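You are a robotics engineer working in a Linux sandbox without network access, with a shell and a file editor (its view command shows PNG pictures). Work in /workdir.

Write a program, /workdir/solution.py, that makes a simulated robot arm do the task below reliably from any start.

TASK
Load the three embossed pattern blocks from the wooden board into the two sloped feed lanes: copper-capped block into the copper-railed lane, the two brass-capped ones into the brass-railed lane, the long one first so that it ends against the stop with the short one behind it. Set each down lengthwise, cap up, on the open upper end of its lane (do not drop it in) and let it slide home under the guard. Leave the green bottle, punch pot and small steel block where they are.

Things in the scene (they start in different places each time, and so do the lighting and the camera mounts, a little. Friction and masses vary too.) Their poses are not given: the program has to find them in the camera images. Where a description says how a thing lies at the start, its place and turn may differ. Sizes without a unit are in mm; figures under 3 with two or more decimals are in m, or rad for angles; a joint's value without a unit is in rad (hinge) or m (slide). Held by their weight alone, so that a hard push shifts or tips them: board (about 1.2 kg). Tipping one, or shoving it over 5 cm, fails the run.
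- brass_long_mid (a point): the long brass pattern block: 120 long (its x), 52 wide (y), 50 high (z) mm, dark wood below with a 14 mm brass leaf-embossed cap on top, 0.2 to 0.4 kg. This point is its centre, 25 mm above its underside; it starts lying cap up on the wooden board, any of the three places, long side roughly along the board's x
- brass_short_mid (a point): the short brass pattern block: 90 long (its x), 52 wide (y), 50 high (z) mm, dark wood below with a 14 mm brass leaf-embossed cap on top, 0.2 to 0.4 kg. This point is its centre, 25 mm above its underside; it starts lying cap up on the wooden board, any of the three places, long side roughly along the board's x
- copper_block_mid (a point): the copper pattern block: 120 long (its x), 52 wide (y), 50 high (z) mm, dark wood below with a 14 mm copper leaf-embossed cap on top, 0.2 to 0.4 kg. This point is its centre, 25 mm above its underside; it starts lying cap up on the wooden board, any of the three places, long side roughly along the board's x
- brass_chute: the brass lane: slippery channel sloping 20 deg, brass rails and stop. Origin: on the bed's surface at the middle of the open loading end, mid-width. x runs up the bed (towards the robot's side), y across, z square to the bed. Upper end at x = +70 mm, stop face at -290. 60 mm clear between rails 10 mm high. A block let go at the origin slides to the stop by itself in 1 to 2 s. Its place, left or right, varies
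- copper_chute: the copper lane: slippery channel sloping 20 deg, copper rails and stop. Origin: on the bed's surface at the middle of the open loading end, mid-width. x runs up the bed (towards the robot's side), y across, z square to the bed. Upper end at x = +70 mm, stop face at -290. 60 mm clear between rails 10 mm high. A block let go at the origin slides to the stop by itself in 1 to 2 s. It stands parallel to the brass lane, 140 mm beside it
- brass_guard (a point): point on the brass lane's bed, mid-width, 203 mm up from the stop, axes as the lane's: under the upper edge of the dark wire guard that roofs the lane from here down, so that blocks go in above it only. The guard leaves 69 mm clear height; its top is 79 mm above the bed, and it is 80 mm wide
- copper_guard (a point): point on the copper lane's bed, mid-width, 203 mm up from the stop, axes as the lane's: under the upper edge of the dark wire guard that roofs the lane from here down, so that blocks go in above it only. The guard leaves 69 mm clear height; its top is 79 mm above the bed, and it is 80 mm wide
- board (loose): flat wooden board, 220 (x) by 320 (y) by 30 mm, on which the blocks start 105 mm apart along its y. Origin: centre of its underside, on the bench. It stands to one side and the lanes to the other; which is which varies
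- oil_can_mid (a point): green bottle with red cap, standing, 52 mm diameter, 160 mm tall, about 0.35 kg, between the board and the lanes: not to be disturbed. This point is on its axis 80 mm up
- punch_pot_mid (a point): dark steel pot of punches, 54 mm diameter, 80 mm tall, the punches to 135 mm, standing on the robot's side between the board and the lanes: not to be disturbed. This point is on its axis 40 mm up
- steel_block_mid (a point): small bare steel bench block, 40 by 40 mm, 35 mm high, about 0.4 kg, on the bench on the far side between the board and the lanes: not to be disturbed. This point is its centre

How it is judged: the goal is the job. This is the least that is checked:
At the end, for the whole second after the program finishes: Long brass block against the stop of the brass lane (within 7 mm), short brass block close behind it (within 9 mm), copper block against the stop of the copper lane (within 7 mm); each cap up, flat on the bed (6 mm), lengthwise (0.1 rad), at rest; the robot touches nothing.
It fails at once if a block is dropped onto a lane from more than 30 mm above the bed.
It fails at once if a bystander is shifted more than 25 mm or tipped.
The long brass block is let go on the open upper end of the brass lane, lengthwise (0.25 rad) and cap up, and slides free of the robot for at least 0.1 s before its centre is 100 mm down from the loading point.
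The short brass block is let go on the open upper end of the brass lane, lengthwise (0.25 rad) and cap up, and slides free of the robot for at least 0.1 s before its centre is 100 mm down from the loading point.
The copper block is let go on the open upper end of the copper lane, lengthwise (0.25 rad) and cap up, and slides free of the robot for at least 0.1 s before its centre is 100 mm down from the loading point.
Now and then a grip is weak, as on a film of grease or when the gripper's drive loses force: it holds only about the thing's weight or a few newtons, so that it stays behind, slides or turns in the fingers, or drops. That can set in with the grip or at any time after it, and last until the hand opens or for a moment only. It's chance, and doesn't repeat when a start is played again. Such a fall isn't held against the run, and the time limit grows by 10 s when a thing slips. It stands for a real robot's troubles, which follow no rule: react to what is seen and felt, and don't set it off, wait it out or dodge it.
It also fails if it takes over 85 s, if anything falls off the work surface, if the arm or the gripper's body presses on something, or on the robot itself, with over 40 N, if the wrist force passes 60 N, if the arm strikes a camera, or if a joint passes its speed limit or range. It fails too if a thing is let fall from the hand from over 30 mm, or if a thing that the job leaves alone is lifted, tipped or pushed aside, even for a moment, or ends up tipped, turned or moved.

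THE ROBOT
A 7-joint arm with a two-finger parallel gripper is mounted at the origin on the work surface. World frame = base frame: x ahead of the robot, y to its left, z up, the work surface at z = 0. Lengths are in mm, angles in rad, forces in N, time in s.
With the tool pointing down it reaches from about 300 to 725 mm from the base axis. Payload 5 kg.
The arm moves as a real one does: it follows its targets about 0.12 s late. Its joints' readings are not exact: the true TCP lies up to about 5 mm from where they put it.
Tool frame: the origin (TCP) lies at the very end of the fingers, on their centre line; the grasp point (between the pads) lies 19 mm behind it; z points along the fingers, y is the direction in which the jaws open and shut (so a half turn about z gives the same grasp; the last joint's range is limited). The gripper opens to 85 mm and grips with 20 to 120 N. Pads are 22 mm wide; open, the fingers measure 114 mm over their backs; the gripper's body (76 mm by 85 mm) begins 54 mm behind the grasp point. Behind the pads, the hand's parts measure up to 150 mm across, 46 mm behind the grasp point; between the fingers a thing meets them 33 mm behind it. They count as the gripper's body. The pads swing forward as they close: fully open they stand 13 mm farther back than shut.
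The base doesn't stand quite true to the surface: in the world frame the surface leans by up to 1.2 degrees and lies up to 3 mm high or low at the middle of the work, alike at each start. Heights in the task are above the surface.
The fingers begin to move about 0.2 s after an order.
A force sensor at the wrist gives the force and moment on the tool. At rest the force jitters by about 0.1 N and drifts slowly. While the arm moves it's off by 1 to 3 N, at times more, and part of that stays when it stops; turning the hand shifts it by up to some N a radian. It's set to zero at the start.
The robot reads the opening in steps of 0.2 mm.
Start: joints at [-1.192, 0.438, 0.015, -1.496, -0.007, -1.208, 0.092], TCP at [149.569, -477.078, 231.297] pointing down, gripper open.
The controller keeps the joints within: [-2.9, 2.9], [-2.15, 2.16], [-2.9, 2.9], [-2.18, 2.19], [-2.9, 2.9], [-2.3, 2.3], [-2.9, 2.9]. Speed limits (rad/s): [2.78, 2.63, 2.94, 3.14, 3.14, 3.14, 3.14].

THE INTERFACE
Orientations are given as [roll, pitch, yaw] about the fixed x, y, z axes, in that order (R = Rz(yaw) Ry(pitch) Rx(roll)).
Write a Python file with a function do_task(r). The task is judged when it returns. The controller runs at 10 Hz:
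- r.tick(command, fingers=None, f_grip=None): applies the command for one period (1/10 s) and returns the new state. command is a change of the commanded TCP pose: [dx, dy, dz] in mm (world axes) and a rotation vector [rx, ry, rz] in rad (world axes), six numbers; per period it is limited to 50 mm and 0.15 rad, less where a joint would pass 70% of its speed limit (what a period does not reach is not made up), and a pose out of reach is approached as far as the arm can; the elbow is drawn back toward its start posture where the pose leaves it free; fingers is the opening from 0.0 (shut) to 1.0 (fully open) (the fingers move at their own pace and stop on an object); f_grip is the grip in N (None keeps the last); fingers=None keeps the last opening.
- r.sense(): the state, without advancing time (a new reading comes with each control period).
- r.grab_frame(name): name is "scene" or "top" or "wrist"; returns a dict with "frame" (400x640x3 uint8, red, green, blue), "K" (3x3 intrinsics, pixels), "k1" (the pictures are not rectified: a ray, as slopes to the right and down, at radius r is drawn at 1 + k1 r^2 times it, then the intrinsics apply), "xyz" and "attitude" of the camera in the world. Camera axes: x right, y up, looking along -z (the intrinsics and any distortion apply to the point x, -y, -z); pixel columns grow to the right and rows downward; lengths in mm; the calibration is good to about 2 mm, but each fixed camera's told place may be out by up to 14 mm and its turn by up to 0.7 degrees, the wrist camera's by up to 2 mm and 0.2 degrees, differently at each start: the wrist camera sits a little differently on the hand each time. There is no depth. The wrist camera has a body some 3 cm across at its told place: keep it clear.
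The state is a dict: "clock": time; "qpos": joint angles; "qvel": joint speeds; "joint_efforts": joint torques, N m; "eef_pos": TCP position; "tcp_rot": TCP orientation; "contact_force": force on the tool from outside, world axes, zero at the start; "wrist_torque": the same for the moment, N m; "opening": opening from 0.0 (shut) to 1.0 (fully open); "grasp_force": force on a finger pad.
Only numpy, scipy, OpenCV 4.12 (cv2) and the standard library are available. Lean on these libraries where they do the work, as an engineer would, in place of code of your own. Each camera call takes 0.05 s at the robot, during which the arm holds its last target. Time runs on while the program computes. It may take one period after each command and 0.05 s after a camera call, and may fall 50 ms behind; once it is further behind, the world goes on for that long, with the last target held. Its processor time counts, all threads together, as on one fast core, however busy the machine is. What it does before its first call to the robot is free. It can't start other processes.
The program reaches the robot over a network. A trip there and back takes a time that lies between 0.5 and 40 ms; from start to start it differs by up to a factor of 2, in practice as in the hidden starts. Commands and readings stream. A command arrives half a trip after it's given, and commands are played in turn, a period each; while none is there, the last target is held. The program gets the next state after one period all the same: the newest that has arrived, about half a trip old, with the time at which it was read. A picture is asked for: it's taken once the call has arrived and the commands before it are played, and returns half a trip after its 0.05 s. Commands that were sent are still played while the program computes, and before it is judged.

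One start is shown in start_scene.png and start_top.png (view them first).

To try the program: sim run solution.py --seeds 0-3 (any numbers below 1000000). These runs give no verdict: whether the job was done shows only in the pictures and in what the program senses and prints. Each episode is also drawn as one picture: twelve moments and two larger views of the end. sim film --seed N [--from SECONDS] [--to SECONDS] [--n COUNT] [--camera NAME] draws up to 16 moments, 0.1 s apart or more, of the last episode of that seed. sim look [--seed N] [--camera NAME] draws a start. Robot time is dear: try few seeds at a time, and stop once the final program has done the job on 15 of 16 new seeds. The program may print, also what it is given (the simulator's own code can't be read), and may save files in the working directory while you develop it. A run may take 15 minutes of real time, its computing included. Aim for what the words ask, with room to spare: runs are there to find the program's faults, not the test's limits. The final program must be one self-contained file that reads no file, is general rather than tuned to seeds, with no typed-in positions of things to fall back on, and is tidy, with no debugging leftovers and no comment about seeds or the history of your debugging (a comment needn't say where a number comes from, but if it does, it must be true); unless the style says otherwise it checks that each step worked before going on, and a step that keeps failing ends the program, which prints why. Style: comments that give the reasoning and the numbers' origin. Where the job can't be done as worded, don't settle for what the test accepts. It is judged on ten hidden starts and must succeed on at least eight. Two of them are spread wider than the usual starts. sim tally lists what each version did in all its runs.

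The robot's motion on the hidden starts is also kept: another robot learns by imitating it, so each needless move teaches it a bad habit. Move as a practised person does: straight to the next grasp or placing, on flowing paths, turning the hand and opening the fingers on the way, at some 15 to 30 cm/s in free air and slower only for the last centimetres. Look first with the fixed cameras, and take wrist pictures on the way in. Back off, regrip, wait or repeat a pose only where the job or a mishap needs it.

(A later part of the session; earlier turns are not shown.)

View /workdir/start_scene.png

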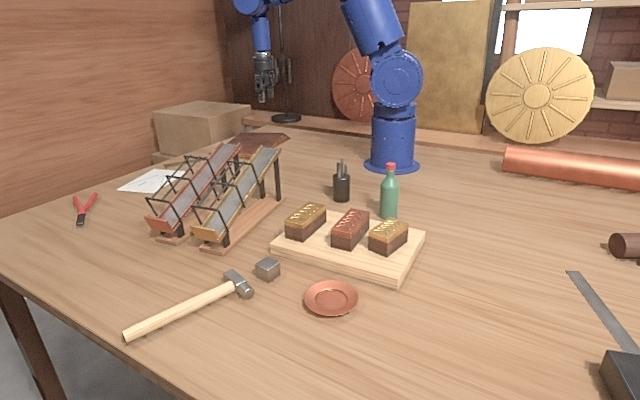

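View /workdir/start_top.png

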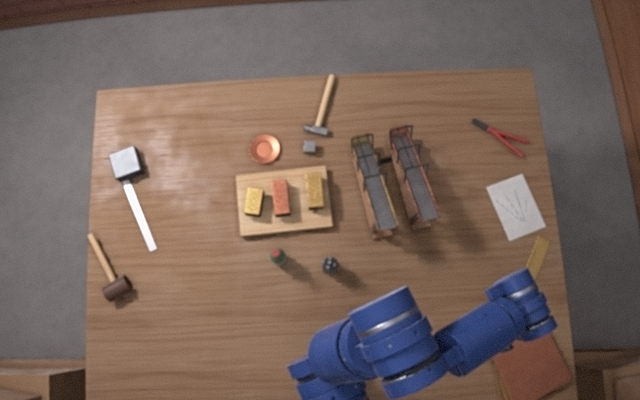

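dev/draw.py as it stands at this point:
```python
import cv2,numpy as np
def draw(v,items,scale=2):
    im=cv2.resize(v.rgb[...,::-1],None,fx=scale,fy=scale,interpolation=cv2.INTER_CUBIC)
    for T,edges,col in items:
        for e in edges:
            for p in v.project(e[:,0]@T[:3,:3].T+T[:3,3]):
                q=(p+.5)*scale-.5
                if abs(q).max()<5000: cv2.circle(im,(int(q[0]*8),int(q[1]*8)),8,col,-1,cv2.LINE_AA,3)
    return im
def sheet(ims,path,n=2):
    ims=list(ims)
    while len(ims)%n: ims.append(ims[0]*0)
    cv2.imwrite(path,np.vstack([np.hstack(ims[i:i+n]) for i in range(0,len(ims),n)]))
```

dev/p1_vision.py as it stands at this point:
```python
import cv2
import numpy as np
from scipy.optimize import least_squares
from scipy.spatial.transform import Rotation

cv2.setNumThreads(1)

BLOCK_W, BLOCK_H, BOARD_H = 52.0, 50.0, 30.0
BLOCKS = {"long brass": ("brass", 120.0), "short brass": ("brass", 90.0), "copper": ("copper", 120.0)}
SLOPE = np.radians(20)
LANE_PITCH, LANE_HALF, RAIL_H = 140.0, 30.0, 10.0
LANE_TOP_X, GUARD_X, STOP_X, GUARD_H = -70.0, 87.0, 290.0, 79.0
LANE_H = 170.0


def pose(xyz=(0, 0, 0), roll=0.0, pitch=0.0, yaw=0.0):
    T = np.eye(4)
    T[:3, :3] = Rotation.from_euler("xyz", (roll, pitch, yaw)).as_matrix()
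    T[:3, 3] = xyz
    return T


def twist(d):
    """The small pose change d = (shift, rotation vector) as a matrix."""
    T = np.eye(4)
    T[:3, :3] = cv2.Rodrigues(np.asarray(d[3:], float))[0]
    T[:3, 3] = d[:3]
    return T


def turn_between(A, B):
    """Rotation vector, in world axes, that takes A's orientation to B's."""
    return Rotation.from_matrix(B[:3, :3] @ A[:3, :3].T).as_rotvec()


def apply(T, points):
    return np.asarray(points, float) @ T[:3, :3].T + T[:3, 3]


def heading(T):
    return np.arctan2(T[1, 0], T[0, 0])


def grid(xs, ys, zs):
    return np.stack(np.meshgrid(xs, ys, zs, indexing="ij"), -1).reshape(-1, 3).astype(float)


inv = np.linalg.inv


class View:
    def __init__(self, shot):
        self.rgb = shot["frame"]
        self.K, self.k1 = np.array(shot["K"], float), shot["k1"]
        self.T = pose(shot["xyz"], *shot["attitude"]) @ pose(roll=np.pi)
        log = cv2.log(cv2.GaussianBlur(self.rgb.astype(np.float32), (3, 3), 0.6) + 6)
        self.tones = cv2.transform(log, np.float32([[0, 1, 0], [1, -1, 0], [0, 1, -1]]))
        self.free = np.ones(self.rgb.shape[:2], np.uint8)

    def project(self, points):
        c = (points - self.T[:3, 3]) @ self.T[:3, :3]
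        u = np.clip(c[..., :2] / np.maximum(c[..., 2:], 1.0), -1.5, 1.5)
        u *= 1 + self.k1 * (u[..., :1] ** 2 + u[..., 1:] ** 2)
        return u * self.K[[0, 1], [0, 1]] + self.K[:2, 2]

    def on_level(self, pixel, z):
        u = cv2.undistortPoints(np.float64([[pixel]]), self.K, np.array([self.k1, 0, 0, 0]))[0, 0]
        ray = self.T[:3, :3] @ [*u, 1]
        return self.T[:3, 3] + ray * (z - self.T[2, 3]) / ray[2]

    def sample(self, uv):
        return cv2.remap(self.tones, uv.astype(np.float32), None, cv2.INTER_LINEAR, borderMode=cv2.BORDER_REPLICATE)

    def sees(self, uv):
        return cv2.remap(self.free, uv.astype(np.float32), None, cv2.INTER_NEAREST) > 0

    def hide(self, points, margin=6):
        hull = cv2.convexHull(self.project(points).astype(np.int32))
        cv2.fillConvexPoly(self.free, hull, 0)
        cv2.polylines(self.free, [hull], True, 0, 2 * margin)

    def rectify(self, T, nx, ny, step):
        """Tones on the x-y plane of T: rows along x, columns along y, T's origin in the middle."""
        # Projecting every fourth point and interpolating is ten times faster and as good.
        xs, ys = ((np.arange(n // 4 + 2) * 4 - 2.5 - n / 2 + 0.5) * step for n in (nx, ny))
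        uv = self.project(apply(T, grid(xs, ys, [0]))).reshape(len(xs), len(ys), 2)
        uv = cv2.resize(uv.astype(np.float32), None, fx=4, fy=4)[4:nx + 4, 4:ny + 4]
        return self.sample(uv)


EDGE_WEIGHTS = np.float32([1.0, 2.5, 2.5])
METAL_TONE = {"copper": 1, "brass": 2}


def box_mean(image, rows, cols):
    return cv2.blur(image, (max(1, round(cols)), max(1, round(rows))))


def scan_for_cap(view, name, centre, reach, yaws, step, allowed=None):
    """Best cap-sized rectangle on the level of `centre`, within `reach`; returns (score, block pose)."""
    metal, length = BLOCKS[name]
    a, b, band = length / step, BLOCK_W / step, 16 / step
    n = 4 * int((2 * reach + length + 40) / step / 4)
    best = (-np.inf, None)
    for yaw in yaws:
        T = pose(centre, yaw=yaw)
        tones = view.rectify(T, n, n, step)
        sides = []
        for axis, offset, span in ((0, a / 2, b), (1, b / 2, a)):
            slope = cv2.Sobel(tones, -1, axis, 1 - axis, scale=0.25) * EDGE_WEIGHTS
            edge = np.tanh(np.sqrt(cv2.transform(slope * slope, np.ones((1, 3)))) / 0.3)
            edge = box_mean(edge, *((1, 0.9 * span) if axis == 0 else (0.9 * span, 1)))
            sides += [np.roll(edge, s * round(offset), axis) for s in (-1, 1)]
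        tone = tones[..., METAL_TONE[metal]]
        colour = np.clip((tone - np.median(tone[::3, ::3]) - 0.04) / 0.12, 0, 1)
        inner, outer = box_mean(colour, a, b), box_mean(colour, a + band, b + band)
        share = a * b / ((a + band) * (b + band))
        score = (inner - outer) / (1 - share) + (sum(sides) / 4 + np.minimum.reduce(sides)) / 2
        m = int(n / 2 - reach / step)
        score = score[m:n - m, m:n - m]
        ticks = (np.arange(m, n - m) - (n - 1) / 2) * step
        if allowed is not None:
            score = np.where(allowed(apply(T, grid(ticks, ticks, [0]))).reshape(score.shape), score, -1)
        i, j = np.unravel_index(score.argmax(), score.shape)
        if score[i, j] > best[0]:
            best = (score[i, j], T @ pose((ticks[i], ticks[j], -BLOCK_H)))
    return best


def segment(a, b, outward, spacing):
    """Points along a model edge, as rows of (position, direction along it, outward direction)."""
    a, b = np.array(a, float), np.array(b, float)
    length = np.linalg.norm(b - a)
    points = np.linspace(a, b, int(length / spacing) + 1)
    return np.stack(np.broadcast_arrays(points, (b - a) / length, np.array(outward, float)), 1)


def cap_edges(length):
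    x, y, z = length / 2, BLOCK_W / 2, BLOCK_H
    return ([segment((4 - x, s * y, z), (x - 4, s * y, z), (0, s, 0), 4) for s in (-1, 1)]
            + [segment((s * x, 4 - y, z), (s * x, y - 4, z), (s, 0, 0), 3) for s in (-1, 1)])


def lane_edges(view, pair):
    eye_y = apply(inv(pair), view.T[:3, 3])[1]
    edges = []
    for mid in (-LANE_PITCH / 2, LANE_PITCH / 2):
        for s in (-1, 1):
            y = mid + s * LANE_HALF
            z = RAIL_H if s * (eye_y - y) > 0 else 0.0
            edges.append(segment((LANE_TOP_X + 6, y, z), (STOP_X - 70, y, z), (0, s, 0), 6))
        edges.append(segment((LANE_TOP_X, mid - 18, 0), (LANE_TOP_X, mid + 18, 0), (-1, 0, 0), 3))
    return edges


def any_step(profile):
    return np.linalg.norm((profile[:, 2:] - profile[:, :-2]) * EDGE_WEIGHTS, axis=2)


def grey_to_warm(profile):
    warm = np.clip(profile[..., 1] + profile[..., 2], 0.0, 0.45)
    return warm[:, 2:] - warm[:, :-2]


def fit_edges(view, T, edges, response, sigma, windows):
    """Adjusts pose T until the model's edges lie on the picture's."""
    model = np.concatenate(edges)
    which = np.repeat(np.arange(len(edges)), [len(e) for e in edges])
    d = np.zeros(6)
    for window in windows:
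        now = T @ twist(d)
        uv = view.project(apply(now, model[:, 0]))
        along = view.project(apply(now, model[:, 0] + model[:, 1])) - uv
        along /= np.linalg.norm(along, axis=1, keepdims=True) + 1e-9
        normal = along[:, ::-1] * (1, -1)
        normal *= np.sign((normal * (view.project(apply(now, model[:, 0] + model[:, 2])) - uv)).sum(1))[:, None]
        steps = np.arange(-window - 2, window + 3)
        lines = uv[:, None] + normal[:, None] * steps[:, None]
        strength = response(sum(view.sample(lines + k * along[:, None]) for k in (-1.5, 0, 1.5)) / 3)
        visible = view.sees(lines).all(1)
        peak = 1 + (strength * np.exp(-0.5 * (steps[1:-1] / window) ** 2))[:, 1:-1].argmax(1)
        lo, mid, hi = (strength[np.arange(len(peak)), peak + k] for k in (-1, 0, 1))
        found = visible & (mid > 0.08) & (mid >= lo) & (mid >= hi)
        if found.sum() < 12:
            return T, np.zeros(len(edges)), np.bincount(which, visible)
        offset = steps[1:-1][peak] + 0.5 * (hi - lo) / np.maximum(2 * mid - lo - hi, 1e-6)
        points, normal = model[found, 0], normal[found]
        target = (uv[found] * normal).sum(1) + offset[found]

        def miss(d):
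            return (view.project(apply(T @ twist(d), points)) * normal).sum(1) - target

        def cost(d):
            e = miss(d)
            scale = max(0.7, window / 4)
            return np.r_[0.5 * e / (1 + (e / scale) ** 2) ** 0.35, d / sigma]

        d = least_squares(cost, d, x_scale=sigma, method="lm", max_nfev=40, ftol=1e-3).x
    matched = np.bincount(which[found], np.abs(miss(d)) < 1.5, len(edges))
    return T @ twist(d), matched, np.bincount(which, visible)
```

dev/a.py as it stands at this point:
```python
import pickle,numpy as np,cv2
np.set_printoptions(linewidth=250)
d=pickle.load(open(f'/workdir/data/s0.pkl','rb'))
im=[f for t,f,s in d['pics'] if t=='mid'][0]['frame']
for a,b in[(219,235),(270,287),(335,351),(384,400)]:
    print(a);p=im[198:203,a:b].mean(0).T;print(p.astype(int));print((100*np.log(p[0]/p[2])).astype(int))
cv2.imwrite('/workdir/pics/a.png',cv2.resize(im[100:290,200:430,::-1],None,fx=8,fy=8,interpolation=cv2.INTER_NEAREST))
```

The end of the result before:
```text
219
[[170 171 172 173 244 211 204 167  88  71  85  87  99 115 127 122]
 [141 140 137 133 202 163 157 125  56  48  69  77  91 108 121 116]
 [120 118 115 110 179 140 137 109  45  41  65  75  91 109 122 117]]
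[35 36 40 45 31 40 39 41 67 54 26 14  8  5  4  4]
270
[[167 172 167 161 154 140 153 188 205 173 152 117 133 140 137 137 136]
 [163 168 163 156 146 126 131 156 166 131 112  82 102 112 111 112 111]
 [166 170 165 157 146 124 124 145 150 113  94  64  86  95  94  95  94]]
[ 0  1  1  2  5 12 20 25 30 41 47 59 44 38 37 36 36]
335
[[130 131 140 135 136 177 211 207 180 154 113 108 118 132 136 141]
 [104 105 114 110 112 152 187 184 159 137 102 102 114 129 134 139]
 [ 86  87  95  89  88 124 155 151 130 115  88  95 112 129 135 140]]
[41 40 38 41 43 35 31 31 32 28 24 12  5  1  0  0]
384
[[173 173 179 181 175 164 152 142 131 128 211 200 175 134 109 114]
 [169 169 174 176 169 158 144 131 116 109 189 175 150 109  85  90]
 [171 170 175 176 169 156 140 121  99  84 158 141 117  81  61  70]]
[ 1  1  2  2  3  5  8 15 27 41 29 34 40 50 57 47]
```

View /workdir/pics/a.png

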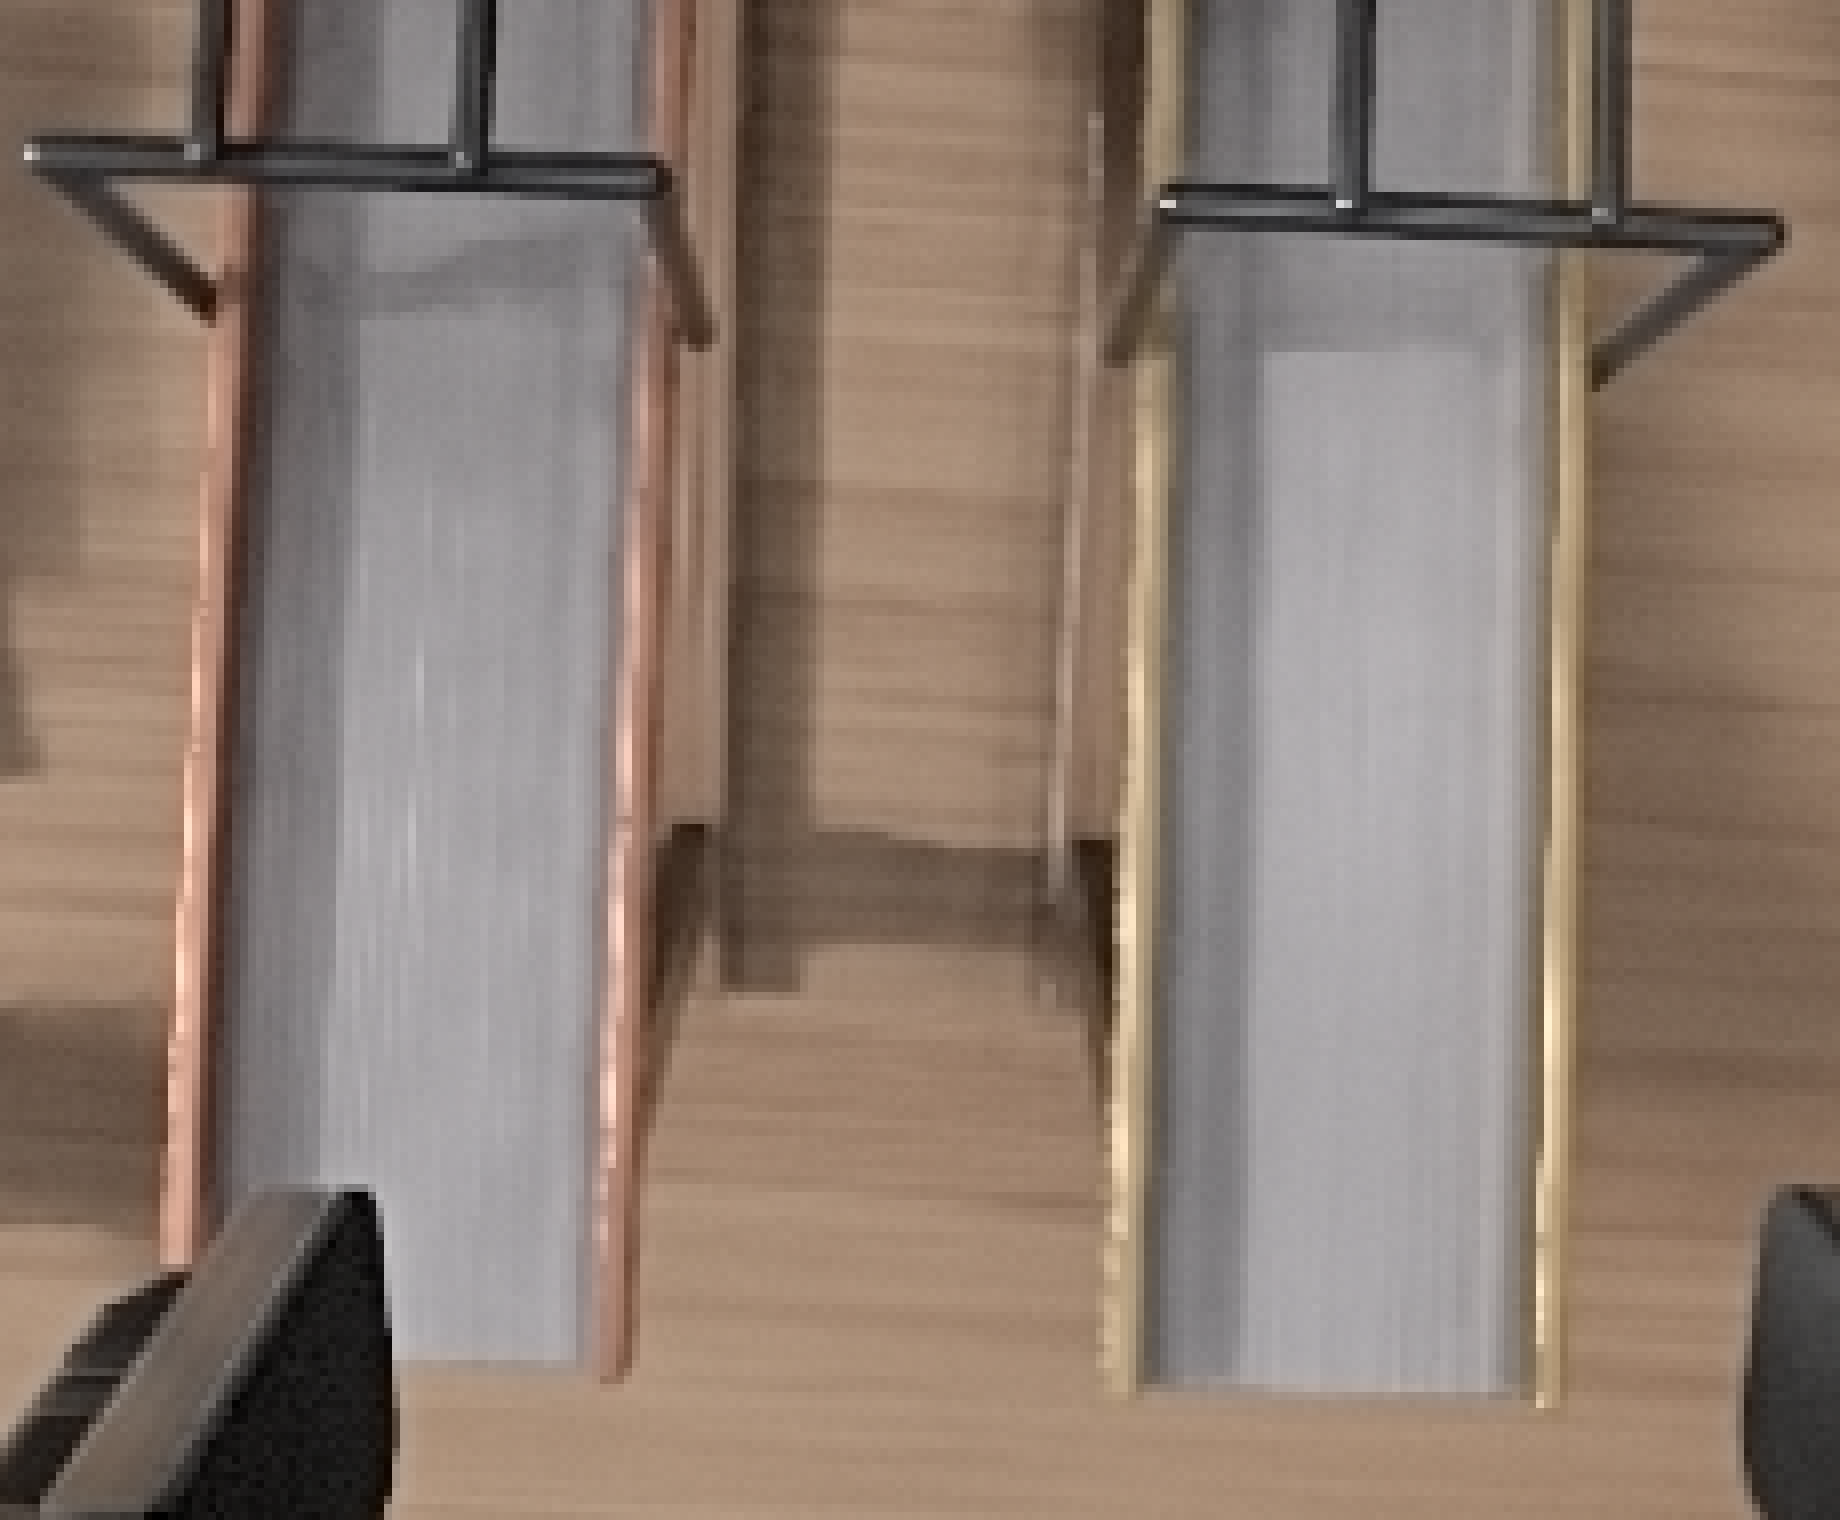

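```bash
cd /workdir; cat > dev/p1_vision.py <<'E'
import cv2
import numpy as np
from numpy.linalg import inv, norm
from scipy.optimize import least_squares
from scipy.spatial.transform import Rotation

cv2.setNumThreads(1)

BLOCK_W, BLOCK_H, BOARD_H = 52.0, 50.0, 30.0
BLOCKS = {"long brass": ("brass", 120.0), "short brass": ("brass", 90.0), "copper": ("copper", 120.0)}
SLOPE = np.radians(20)
LANE_PITCH, LANE_HALF, RAIL_H = 140.0, 30.0, 10.0
LANE_TOP_X, GUARD_X, STOP_X, GUARD_H = -70.0, 87.0, 290.0, 79.0
LANE_H = 145.0
WIRE_R, WIRE_Y = 3.0, 17.0
WORK_MID, WORK_HALF = (560.0, 0.0), (340.0, 620.0)


def pose(xyz=(0, 0, 0), roll=0.0, pitch=0.0, yaw=0.0):
    T = np.eye(4)
    T[:3, :3] = Rotation.from_euler("xyz", (roll, pitch, yaw)).as_matrix()
    T[:3, 3] = xyz
    return T


def twist(d):
    """The pose change d = (shift, rotation vector) as a matrix."""
    T = np.eye(4)
    T[:3, :3] = cv2.Rodrigues(np.asarray(d[3:], float))[0]
    T[:3, 3] = d[:3]
    return T


def apply(T, points):
    return np.asarray(points, float) @ T[:3, :3].T + T[:3, 3]


def heading(T):
    return np.arctan2(T[1, 0], T[0, 0])


def grid(xs, ys, zs):
    return np.stack(np.meshgrid(xs, ys, zs, indexing="ij"), -1).reshape(-1, 3).astype(float)


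class View:
    def __init__(self, shot):
        frame = shot["frame"]
        self.K, self.k1 = np.array(shot["K"], float), shot["k1"]
        self.T = pose(shot["xyz"], *shot["attitude"]) @ pose(roll=np.pi)
        self.image = cv2.GaussianBlur(frame.astype(np.float32), (3, 3), 0.6)
        self.image /= np.median(frame[:250:5, ::5, 1]) + 1.0
        self.free = np.ones(frame.shape[:2], np.uint8)

    def project(self, points):
        c = (points - self.T[:3, 3]) @ self.T[:3, :3]
        u = np.clip(c[..., :2] / np.maximum(c[..., 2:], 1.0), -1.3, 1.3)
        u *= 1 + self.k1 * (u[..., :1] ** 2 + u[..., 1:] ** 2)
        return u * self.K[0, 0] + self.K[:2, 2]

    def sample(self, uv):
        return cv2.remap(self.image, uv.astype(np.float32), None, cv2.INTER_LINEAR, borderMode=cv2.BORDER_REPLICATE)

    def sees(self, uv):
        return cv2.remap(self.free, uv.astype(np.float32), None, cv2.INTER_NEAREST) > 0

    def hide(self, points, margin):
        hull = cv2.convexHull(self.project(points).astype(np.int32))
        cv2.fillConvexPoly(self.free, hull, 0)
        cv2.polylines(self.free, [hull], True, 0, 2 * margin)

    def rectify(self, T, half, step):
        """The picture laid on the x-y plane of T, `half` = (x, y) each way; returns (image, xs, ys)."""
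        # Projecting every fourth point and interpolating is much faster and as good.
        counts = [int(h / step / 4) + 1 for h in half]
        xs, ys = (np.arange(-n, n + 1) * 4 * step for n in counts)
        uv = self.project(apply(T, grid(xs, ys, [0]))).reshape(len(xs), len(ys), 2)
        uv = cv2.resize(uv.astype(np.float32), None, fx=4, fy=4)[2:-2, 2:-2]
        return self.sample(uv), *((np.arange(n) - (n - 1) / 2) * step for n in uv.shape[:2])


def hues(rgb):
    """log(R/G) and log(G/B)"""
    log = np.log(rgb + 0.03)
    return log[..., 0] - log[..., 1], log[..., 1] - log[..., 2]


def box_mean(image, rows, cols):
    return cv2.blur(image, (2 * int(cols / 2) + 1, 2 * int(rows / 2) + 1))


def stands_out(image, rows, cols, band):
    """Mean inside a rectangle less the mean in a band around it."""
    inner, outer = box_mean(image, rows, cols), box_mean(image, rows + 2 * band, cols + 2 * band)
    return (inner - outer) / (1 - rows * cols / ((rows + 2 * band) * (cols + 2 * band)))


def peak(score, T, xs, ys):
    i, j = np.unravel_index(score.argmax(), score.shape)
    return float(score[i, j]), T @ twist((xs[i], ys[j], 0, 0, 0, 0))


CONTRAST = np.float32([[0.3, 0.6, 0.1], [2.5, -2.5, 0], [0, 2.5, -2.5]])


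def scan_for_cap(view, name, centre, reach, yaws, step, wood, allowed=None):
    """Best cap-sized rectangle on the level of `centre`, within `reach`; returns (score, block pose)."""
    metal, length = BLOCKS[name]
    a, b = length / step, BLOCK_W / step
    channel = ("copper", "brass").index(metal)
    found = []
    for yaw in yaws:
        T = pose(centre, yaw=yaw)
        rgb, xs, ys = view.rectify(T, (reach + length / 2 + 12, reach + BLOCK_W / 2 + 12), step)
        tones = cv2.transform(rgb, CONTRAST)
        sides = []
        for axis, offset, window in ((0, a / 2, (1, 0.9 * b)), (1, b / 2, (0.9 * a, 1))):
            slope = cv2.Sobel(tones, -1, axis, 1 - axis, scale=0.25)
            edge = box_mean(np.tanh(np.sqrt(cv2.transform(slope * slope, np.ones((1, 3)))) / 0.3), *window)
            sides += [np.roll(edge, s * round(offset), axis) for s in (-1, 1)]
        colour = np.clip((hues(rgb)[channel] - wood[channel] - 0.02) / 0.12, 0, 1)
        score = stands_out(colour, a, b, 10 / step) + (sum(sides) / 4 + np.minimum.reduce(sides)) / 2
        score[np.hypot(xs[:, None], ys) > reach] = -1
        if allowed is not None:
            score[~allowed(apply(T, grid(xs, ys, [0]))).reshape(score.shape)] = -1
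        found.append(peak(score, T, xs, ys))
    score, cap = max(found, key=lambda f: f[0])
    return score, cap @ pose((0, 0, -BLOCK_H))


def segment(a, b, outward, spacing, colour=(0, 0, 0)):
    a, b = np.array(a, float), np.array(b, float)
    length = norm(b - a)
    points = np.linspace(a, b, int(length / spacing) + 1)
    return np.stack(np.broadcast_arrays(points, (b - a) / length, np.float64(outward), np.float64(colour)), 1)


def cap_edges(length):
    x, y, z = length / 2, BLOCK_W / 2, BLOCK_H - 1
    return ([segment((4 - x, s * y, z), (x - 4, s * y, z), (0, s, 0), 3) for s in (-1, 1)]
            + [segment((s * x, 4 - y, z), (s * x, y - 4, z), (s, 0, 0), 2) for s in (-1, 1)])


def lane_edges(view, pair, down_to):
    eye = apply(inv(pair), view.T[:3, 3])
    warmer, brighter = (2, 0, -2), (0.15, 0.3, 0.05)
    bar = np.array([GUARD_X + WIRE_R, 0, GUARD_H - WIRE_R])
    across = np.cross((0, 1, 0), eye - bar)
    across /= norm(across)
    edges = []
    for mid in (-LANE_PITCH / 2, LANE_PITCH / 2):
        for s in (-1, 1):
            y = mid + s * LANE_HALF
            z = RAIL_H if s * (eye[1] - y) > 0 else 0.0
            edges.append(segment((LANE_TOP_X + 6, y, z), (down_to, y, z), (0, s, 0), 5, warmer))
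        edges.append(segment((LANE_TOP_X, mid - 18, 0), (LANE_TOP_X, mid + 18, 0), (-1, 0, 0), 3, warmer))
        edges.append(np.concatenate([segment(bar + s * WIRE_R * across + (0, mid - 32, 0),
                                             bar + s * WIRE_R * across + (0, mid + 32, 0),
                                             s * across, 8, brighter) for s in (-1, 1)]))
    return edges


def fit_edges(view, T, edges, sigma, windows):
    """Adjusts pose T until the model's edges lie on the picture's."""
    model = np.concatenate(edges)
    which = np.repeat(np.arange(len(edges)), [len(e) for e in edges])
    signed = model[:, 3].any()
    sigma, d = np.array(sigma, float), np.zeros(6)
    for window in windows:
        now = T @ twist(d)
        uv = view.project(apply(now, model[:, 0]))
        along, outward = (view.project(apply(now, model[:, 0] + model[:, k])) - uv for k in (1, 2))
        along /= norm(along, axis=1, keepdims=True) + 1e-9
        normal = along[:, ::-1] * (1, -1)
        normal *= np.sign((normal * outward).sum(1, keepdims=True))
        steps = np.arange(-window - 2, window + 3)
        lines = uv[:, None] + normal[:, None] * steps[:, None]
        profile = sum(view.sample(lines + k * along[:, None]) for k in (-1.5, 0, 1.5)) / 3
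        change = profile[:, 2:] - profile[:, :-2]
        strength = (change * model[:, None, 3]).sum(2) if signed else norm(change @ CONTRAST.T, axis=2)
        seen = view.sees(lines)[:, 1:-1]
        visible = seen[:, window - 1:window + 4].all(1)
        steps = steps[1:-1]
        best = 1 + (strength * seen * np.exp(-0.5 * (steps / window) ** 2))[:, 1:-1].argmax(1)
        lo, mid, hi = (strength[np.arange(len(best)), best + k] for k in (-1, 0, 1))
        found = visible & (mid > 0.08) & (mid >= lo) & (mid >= hi)
        if found.sum() < 12:
            return T, np.zeros(len(edges)), np.bincount(which, visible)
        offset = steps[best] + 0.5 * (hi - lo) / np.maximum(2 * mid - lo - hi, 1e-6)
        points, normal = model[found, 0], normal[found]
        target = (uv[found] * normal).sum(1) + offset[found]
        scale = max(0.7, window / 4)

        def miss(d):
            return (view.project(apply(T @ twist(d), points)) * normal).sum(1) - target

        def cost(d):
            e = miss(d) / scale
            return np.r_[0.5 * np.sign(e) * np.sqrt(np.log1p(e * e)), d / sigma]

        d = least_squares(cost, d, x_scale=sigma, method="lm", max_nfev=15, ftol=1e-3).x
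    matched = np.bincount(which[found], np.abs(miss(d)) < 1.5, len(edges))
    return T @ twist(d), matched, np.bincount(which, visible)


def wood_hues(top):
    rgb = top.rectify(pose((*WORK_MID, 0)), WORK_HALF, 12)[0]
    return [float(np.median(h)) for h in hues(rgb)]


def find_lanes(top, wood):
    step, middle = 8.0, 90.0
    found = []
    for yaw in np.arange(-0.7, 0.71, 0.1):
        T = pose((*WORK_MID, LANE_H - middle * np.sin(SLOPE)), yaw=yaw)
        rgb, xs, ys = top.rectify(T, (WORK_HALF[0] + 150, WORK_HALF[1]), step)
        grey = np.clip((sum(wood) - sum(hues(rgb))) / 0.35, 0, 1)
        bed = stands_out(grey, 300 / step, 2 * LANE_HALF / step, 24 / step)
        shift = round(LANE_PITCH / 2 / step)
        found.append(peak(np.minimum(np.roll(bed, shift, 1), np.roll(bed, -shift, 1)), T, xs, ys))
    score, pair = max(found, key=lambda f: f[0])
    pair = pair @ pose(pitch=SLOPE) @ pose((-middle, 0, 0))
    edges = [e for i, e in enumerate(lane_edges(top, pair, 220)) if i % 4 < 3]
    pair, matched, visible = fit_edges(top, pair, edges, (40, 20, 1, 0.003, 0.003, 0.1), (12, 6, 3))
    # The sloped sigma lets the fit slide along the bed; put it back at its height along the line of sight.
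    sight = pair[:3, 3] - top.T[:3, 3]
    pair[:3, 3] += sight * (LANE_H - pair[2, 3]) / sight[2]
    return score, pose(pair[:3, 3], 0, SLOPE, heading(pair)), matched, visible


def copperiness(view, pair, side):
    rails = grid(np.arange(-60, 280, 8), [-32, 32], [RAIL_H])
    stop = grid(np.arange(274, 295, 4), np.arange(-26, 27, 4), [RAIL_H])
    uv = view.project(apply(pair, np.r_[rails, stop] + (0, side * LANE_PITCH / 2, 0)))[None]
    red, yellow = hues(view.sample(uv))
    return float((red - yellow)[view.sees(uv)].mean())


def find_caps(top, wood, names, z, allowed):
    """Finds the named blocks in the top picture, the long ones first."""
    step = 4.0
    T = pose((*WORK_MID, z))
    rgb, xs, ys = top.rectify(T, WORK_HALF, step)
    points = apply(T, grid(xs, ys, [0]))
    free = allowed(points).reshape(len(xs), len(ys))
    blocks = {}
    for metal, hue, level in zip(("copper", "brass"), hues(rgb), wood):
        blobs = stands_out(np.clip((hue - level - 0.02) / 0.12, 0, 1), 44 / step, 44 / step, 40 / step) * free
        spots = []
        for _ in range(4):
            spots.append(peak(blobs, T, xs, ys)[1][:3, 3])
            blobs[norm(points - spots[-1], axis=1).reshape(blobs.shape) < 70] = 0
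        wanted = [n for n in names if BLOCKS[n][0] == metal]
        scans = [(*scan_for_cap(top, n, spot, 44, np.arange(-1.5, 1.6, 0.2), step, wood), n) for n in wanted for spot in spots]
        for score, block, name in sorted(scans, key=lambda s: -s[0]):
            if name not in blocks and all(norm(block[:2, 3] - b[:2, 3]) > 50 for _, b in blocks.values()):
                blocks[name] = (score, block)
        blocks[metal + '_all'] = (sorted([(round(s[0],2),s[2][0]) for s in scans])[::-1], np.eye(4))
    return blocks


def find_bystanders(top, wood, pair):
    step = 4.0
    T = pose((*WORK_MID, 80))
    rgb, xs, ys = top.rectify(T, WORK_HALF, step)
    red, yellow = hues(rgb)
    green = np.clip((wood[0] - red - 0.28) / 0.12, 0, 1) * (yellow > wood[1] - 0.15)
    gs, body = peak(box_mean(green.astype(np.float32), 9, 9), T, xs, ys)
    T2 = body @ pose((0, 0, 80))
    rgb2, xs2, ys2 = top.rectify(T2, (45, 45), 2.0)
    rs, cap = peak(box_mean(hues(rgb2)[0], 9, 9), T2, xs2, ys2)
    local = apply(inv(pair), apply(T, grid(xs, ys, [0]))).reshape(len(xs), len(ys), 3)
    off_lanes = (np.abs(local[..., 1]) > 125) | (local[..., 0] < -90)
    dark = np.clip((np.median(rgb[..., 0]) - rgb[..., 0]) / np.median(rgb[..., 0]) / 0.5, 0, 1)
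    grey = np.clip((sum(wood) - red - yellow) / 0.3, 0, 1) * (yellow > -0.25)
    ps, pot = peak(stands_out((dark * grey).astype(np.float32), 11, 11, 6) * off_lanes, T, xs, ys)
    return (gs, rs, ps), cap[:2, 3], pot[:2, 3]
E
cat > dev/a.py <<'E'
import pickle,time,sys
sys.path.insert(0,'/workdir/dev')
from p1_vision import *
from draw import *
np.set_printoptions(precision=2,suppress=True,linewidth=200)
ims=[]
for k in range(40):
    d=pickle.load(open(f'/workdir/data/g{k}.pkl','rb'))
    t0=time.process_time()
    v=View(d['top']);v.rgb=d['top']['frame'];w=wood_hues(v)
    sc,P,m,n=find_lanes(v,w);t1=time.process_time()
    c=copperiness(v,P,1)-copperiness(v,P,-1)
    B=find_caps(v,w,list(BLOCKS),80,lambda p:np.ones(len(p),bool));t2=time.process_time()
    q,bo,po=find_bystanders(v,w,P)
    print(k,'%.2f'%sc,P[:2,3].round(),'%.2f'%heading(P),'%.2f'%(m.sum()/n.sum()),m[[2,5]],'cu %.2f'%c,B['copper_all'][0][:2],B['brass_all'][0][:5],np.array(q),[int(min(norm(B[n][1][:2,3]-o) for n in BLOCKS)) for o in(bo,po)],'%.2f %.2f'%(t1-t0,t2-t1))
    dot=[np.zeros((1,1,3))]
    im=draw(v,[(P,lane_edges(v,P,290),(0,255,0))]+[(B[n][1],cap_edges(BLOCKS[n][1]),col) for n,col in zip(BLOCKS,[(255,0,0),(255,255,255),(0,0,0)])],1.6)
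    for o,z in((bo,160),(po,80)): cv2.circle(im,tuple((v.project(np.array([*o,z]))*1.6).astype(int).tolist()),12,(255,0,255),1)
    ims.append(im[150:480,260:760])
sheet(ims[:20],'/workdir/pics/a.png',4);sheet(ims[20:],'/workdir/pics/b.png',4)
E
OMP_NUM_THREADS=1 python3 dev/a.py
```

View /workdir/pics/b.png

```text
0 0.75 [ 533. -242.] 0.16 0.75 [13. 13.] cu -0.12 [(1.69, 'c'), (1.66, 'c')] [(1.39, 'l'), (1.39, 'l'), (1.2, 's'), (1.19, 's'), (1.17, 'l')] [0.15 0.55 0.66] [253, 217] 0.05 0.20
1 0.75 [524. 161.] -0.19 0.72 [13. 13.] cu 0.23 [(1.53, 'c'), (1.53, 'c')] [(1.41, 's'), (1.4, 'l'), (1.4, 'l'), (1.15, 'l'), (0.94, 's')] [0.26 0.6  0.64] [112, 153] 0.05 0.19
2 0.75 [487. 239.] -0.15 0.88 [13. 13.] cu -0.20 [(1.39, 'c'), (1.37, 'c')] [(1.04, 'l'), (1.04, 'l'), (1.02, 's'), (0.95, 'l'), (0.85, 's')] [0.38 0.57 0.7 ] [182, 310] 0.04 0.19
3 0.74 [ 490. -257.] 0.03 0.63 [ 9. 13.] cu 0.19 [(1.52, 'c'), (1.51, 'c')] [(1.34, 's'), (1.18, 'l'), (1.17, 'l'), (1.15, 'l'), (0.81, 's')] [0.45 0.57 0.63] [181, 186] 0.06 0.18
4 0.75 [515. 281.] -0.16 0.78 [13. 13.] cu -0.19 [(1.5, 'c'), (1.49, 'c')] [(1.19, 'l'), (1.17, 's'), (1.17, 'l'), (1.15, 'l'), (0.86, 's')] [0.07 0.57 0.57] [144, 192] 0.05 0.18
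5 0.72 [ 356. -294.] -0.07 0.54 [13.  0.] cu 0.19 [(1.5, 'c'), (1.5, 'c')] [(1.29, 's'), (1.26, 'l'), (1.19, 'l'), (1.14, 'l'), (1.0, 's')] [0.13 0.55 0.7 ] [210, 254] 0.05 0.21
6 0.73 [476. 307.] -0.04 0.64 [11.  6.] cu -0.16 [(1.55, 'c'), (1.54, 'c')] [(1.43, 's'), (1.32, 'l'), (1.32, 'l'), (1.2, 'l'), (1.15, 's')] [0.4  0.56 0.45] [128, 230] 0.04 0.20
7 0.70 [ 369. -281.] -0.09 0.78 [9. 5.] cu 0.18 [(1.48, 'c'), (1.45, 'c')] [(1.19, 's'), (1.17, 'l'), (1.11, 'l'), (0.97, 'l'), (0.91, 's')] [0.48 0.63 0.72] [133, 145] 0.05 0.18
8 0.75 [ 523. -196.] 0.10 0.76 [11. 10.] cu -0.16 [(1.46, 'c'), (1.46, 'c')] [(1.3, 's'), (1.29, 'l'), (1.28, 'l'), (1.26, 'l'), (1.26, 'l')] [0.04 0.49 0.64] [209, 211] 0.05 0.19
9 0.75 [449. 115.] 0.09 0.79 [13. 13.] cu 0.21 [(1.67, 'c'), (1.64, 'c')] [(1.5, 'l'), (1.48, 'l'), (1.45, 's'), (1.24, 'l'), (1.11, 's')] [0.29 0.61 0.63] [181, 289] 0.04 0.19
10 0.76 [518. 189.] -0.14 0.83 [13. 13.] cu -0.20 [(1.49, 'c'), (1.49, 'c')] [(1.05, 's'), (1.03, 'l'), (0.99, 'l'), (0.96, 'l'), (0.82, 's')] [0.18 0.54 0.56] [185, 119] 0.05 0.19
11 0.76 [473. 241.] -0.17 0.87 [13. 13.] cu -0.18 [(1.46, 'c'), (1.46, 'c')] [(1.44, 'l'), (1.43, 'l'), (1.32, 's'), (1.2, 'l'), (1.02, 's')] [0.18 0.55 0.72] [237, 232] 0.05 0.18
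12 0.79 [543. -98.] -0.09 0.69 [13. 13.] cu 0.16 [(1.48, 'c'), (1.45, 'c')] [(1.38, 'l'), (1.38, 'l'), (1.32, 's'), (1.06, 'l'), (0.99, 's')] [0.01 0.51 0.69] [140, 229] 0.05 0.18
13 0.73 [ 439. -239.] -0.08 0.66 [4. 5.] cu 0.18 [(1.45, 'c'), (1.45, 'c')] [(1.29, 's'), (1.24, 'l'), (1.23, 'l'), (1.18, 'l'), (1.18, 'l')] [0.01 0.51 0.63] [185, 246] 0.04 0.16
14 0.74 [ 470. -205.] 0.15 0.76 [11.  6.] cu 0.17 [(1.64, 'c'), (1.62, 'c')] [(1.45, 's'), (1.44, 's'), (1.42, 'l'), (1.36, 'l'), (1.13, 'l')] [0.19 0.65 0.68] [275, 221] 0.05 0.15
15 0.66 [422. 228.] -0.15 0.87 [13. 13.] cu -0.09 [(1.5, 'c'), (1.5, 'c')] [(1.23, 'l'), (1.22, 's'), (1.15, 'l'), (0.9, 'l'), (0.85, 's')] [0.   0.19 0.55] [479, 152] 0.04 0.17
16 0.79 [ 391. -257.] -0.06 0.77 [13. 10.] cu 0.22 [(1.57, 'c'), (1.57, 'c')] [(1.35, 'l'), (1.2, 'l'), (1.12, 's'), (1.03, 's'), (1.03, 's')] [0.23 0.57 0.72] [118, 166] 0.06 0.17
17 0.70 [511. 311.] -0.06 0.62 [10. 13.] cu 0.18 [(1.48, 'c'), (1.47, 'c')] [(1.27, 's'), (1.23, 'l'), (1.22, 'l'), (1.07, 'l'), (0.87, 's')] [0.19 0.59 0.6 ] [195, 209] 0.04 0.16
18 0.65 [ 411. -329.] 0.02 0.64 [9. 8.] cu 0.15 [(1.51, 'c'), (1.5, 'c')] [(1.04, 's'), (1.03, 's'), (1.01, 'l'), (0.98, 'l'), (0.93, 'l')] [0.2  0.57 0.61] [150, 230] 0.04 0.17
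19 0.77 [ 552. -191.] -0.15 0.70 [6. 5.] cu -0.21 [(1.56, 'c'), (1.54, 'c')] [(1.41, 's'), (1.25, 'l'), (1.25, 'l'), (1.25, 'l'), (1.02, 's')] [0.16 0.53 0.69] [144, 276] 0.04 0.17
20 0.70 [539. 319.] -0.15 0.67 [13. 13.] cu 0.15 [(1.48, 'c'), (1.47, 'c')] [(1.25, 's'), (1.25, 's'), (1.18, 'l'), (1.17, 'l'), (1.04, 'l')] [0.07 0.53 0.57] [202, 187] 0.04 0.16
21 0.77 [ 508. -276.] -0.14 0.78 [12.  9.] cu -0.22 [(1.45, 'c'), (1.42, 'c')] [(1.31, 's'), (1.26, 'l'), (1.22, 'l'), (1.0, 'l'), (0.94, 's')] [0.32 0.56 0.62] [338, 142] 0.05 0.18
22 0.70 [ 388. -295.] 0.05 0.85 [13. 10.] cu -0.19 [(1.5, 'c'), (1.48, 'c')] [(1.49, 's'), (1.48, 'l'), (1.48, 'l'), (1.36, 'l'), (1.07, 's')] [0.64 0.6  0.64] [136, 215] 0.04 0.17
23 0.77 [558. 233.] -0.15 0.79 [13. 13.] cu -0.22 [(1.52, 'c'), (1.52, 'c')] [(1.14, 'l'), (1.08, 's'), (1.07, 's'), (1.05, 'l'), (0.92, 'l')] [0.39 0.54 0.64] [185, 247] 0.04 0.18
24 0.80 [450. 138.] -0.04 0.59 [13. 13.] cu 0.18 [(1.46, 'c'), (1.46, 'c')] [(1.25, 's'), (1.22, 'l'), (1.21, 'l'), (0.99, 'l'), (0.84, 's')] [0.02 0.54 0.6 ] [167, 162] 0.12 0.17
25 0.77 [ 527. -247.] 0.01 0.75 [11. 10.] cu 0.20 [(1.56, 'c'), (1.55, 'c')] [(1.19, 's'), (1.18, 'l'), (1.16, 'l'), (1.03, 'l'), (0.89, 's')] [0.06 0.56 0.66] [229, 208] 0.04 0.16
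26 0.75 [493. 145.] 0.07 0.81 [13. 13.] cu -0.17 [(1.59, 'c'), (1.59, 'c')] [(1.29, 'l'), (1.28, 'l'), (1.26, 's'), (0.98, 's'), (0.96, 'l')] [0.18 0.61 0.69] [163, 172] 0.11 0.18
27 0.76 [523. 315.] -0.15 0.56 [13. 13.] cu 0.21 [(1.55, 'c'), (1.54, 'c')] [(1.44, 's'), (1.43, 'l'), (1.42, 'l'), (1.14, 'l'), (0.99, 's')] [0.44 0.6  0.62] [138, 187] 0.12 0.18
28 0.76 [ 484. -176.] -0.06 0.70 [ 6. 13.] cu 0.22 [(1.72, 'c'), (1.7, 'c')] [(1.36, 's'), (1.28, 'l'), (1.24, 'l'), (1.2, 's'), (1.17, 'l')] [0.67 0.63 0.63] [150, 191] 0.04 0.18
29 0.74 [391. 273.] -0.08 0.85 [13. 13.] cu -0.18 [(1.52, 'c'), (1.51, 'c')] [(1.18, 's'), (1.14, 'l'), (1.14, 'l'), (1.1, 's'), (1.05, 'l')] [0.33 0.63 0.57] [210, 256] 0.09 0.15
30 0.76 [443. 170.] 0.04 0.81 [13. 13.] cu 0.13 [(1.52, 'c'), (1.48, 'c')] [(1.14, 's'), (1.12, 'l'), (1.1, 'l'), (1.09, 'l'), (1.08, 'l')] [0.12 0.54 0.58] [212, 275] 0.12 0.18
31 0.74 [ 452. -121.] -0.05 0.58 [1. 4.] cu 0.19 [(1.52, 'c'), (1.51, 'c')] [(1.47, 'l'), (1.45, 'l'), (1.38, 's'), (1.29, 's'), (1.08, 's')] [0.27 0.6  0.6 ] [206, 177] 0.04 0.17
32 0.74 [ 537. -278.] -0.01 0.72 [10.  6.] cu -0.14 [(1.51, 'c'), (1.49, 'c')] [(1.09, 's'), (1.01, 'l'), (1.01, 'l'), (0.96, 'l'), (0.81, 's')] [0.3  0.59 0.67] [152, 205] 0.09 0.18
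33 0.75 [ 451. -248.] -0.09 0.76 [7. 6.] cu 0.18 [(1.5, 'c'), (1.5, 'c')] [(1.3, 'l'), (1.3, 'l'), (1.2, 's'), (1.19, 'l'), (0.97, 's')] [0.27 0.56 0.67] [255, 263] 0.09 0.17
34 0.73 [414. 104.] 0.05 0.87 [13. 13.] cu 0.12 [(1.47, 'c'), (1.44, 'c')] [(1.14, 'l'), (1.14, 'l'), (1.05, 's'), (0.82, 's'), (0.82, 's')] [0.17 0.56 0.48] [215, 265] 0.04 0.18
35 0.71 [ 408. -249.] 0.18 0.70 [ 8. 11.] cu 0.14 [(1.35, 'c'), (1.34, 'c')] [(1.23, 'l'), (1.17, 'l'), (1.06, 'l'), (1.03, 's'), (1.02, 's')] [0.   0.51 0.54] [252, 346] 0.10 0.17
36 0.76 [399. 234.] -0.03 0.78 [13. 13.] cu 0.14 [(1.25, 'c'), (1.25, 'c')] [(1.01, 'l'), (1.0, 's'), (0.98, 's'), (0.98, 'l'), (0.93, 'l')] [0.05 0.57 0.63] [139, 228] 0.10 0.16
37 0.75 [ 484. -297.] 0.08 0.87 [13. 13.] cu 0.14 [(1.67, 'c'), (1.62, 'c')] [(1.38, 'l'), (1.36, 'l'), (1.32, 's'), (1.26, 'l'), (0.98, 's')] [0.31 0.65 0.73] [211, 250] 0.04 0.17
38 0.79 [479. 247.] 0.05 0.74 [13. 13.] cu 0.10 [(1.33, 'c'), (1.33, 'c')] [(0.96, 's'), (0.92, 'l'), (0.9, 'l'), (0.82, 'l'), (0.82, 'l')] [0.04 0.51 0.58] [141, 180] 0.16 0.18
39 0.79 [ 390. -263.] -0.06 0.65 [10.  8.] cu -0.15 [(1.48, 'c'), (1.48, 'c')] [(1.38, 's'), (1.28, 'l'), (1.28, 'l'), (1.15, 'l'), (1.0, 's')] [0.12 0.59 0.55] [208, 303] 0.22 0.18
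```

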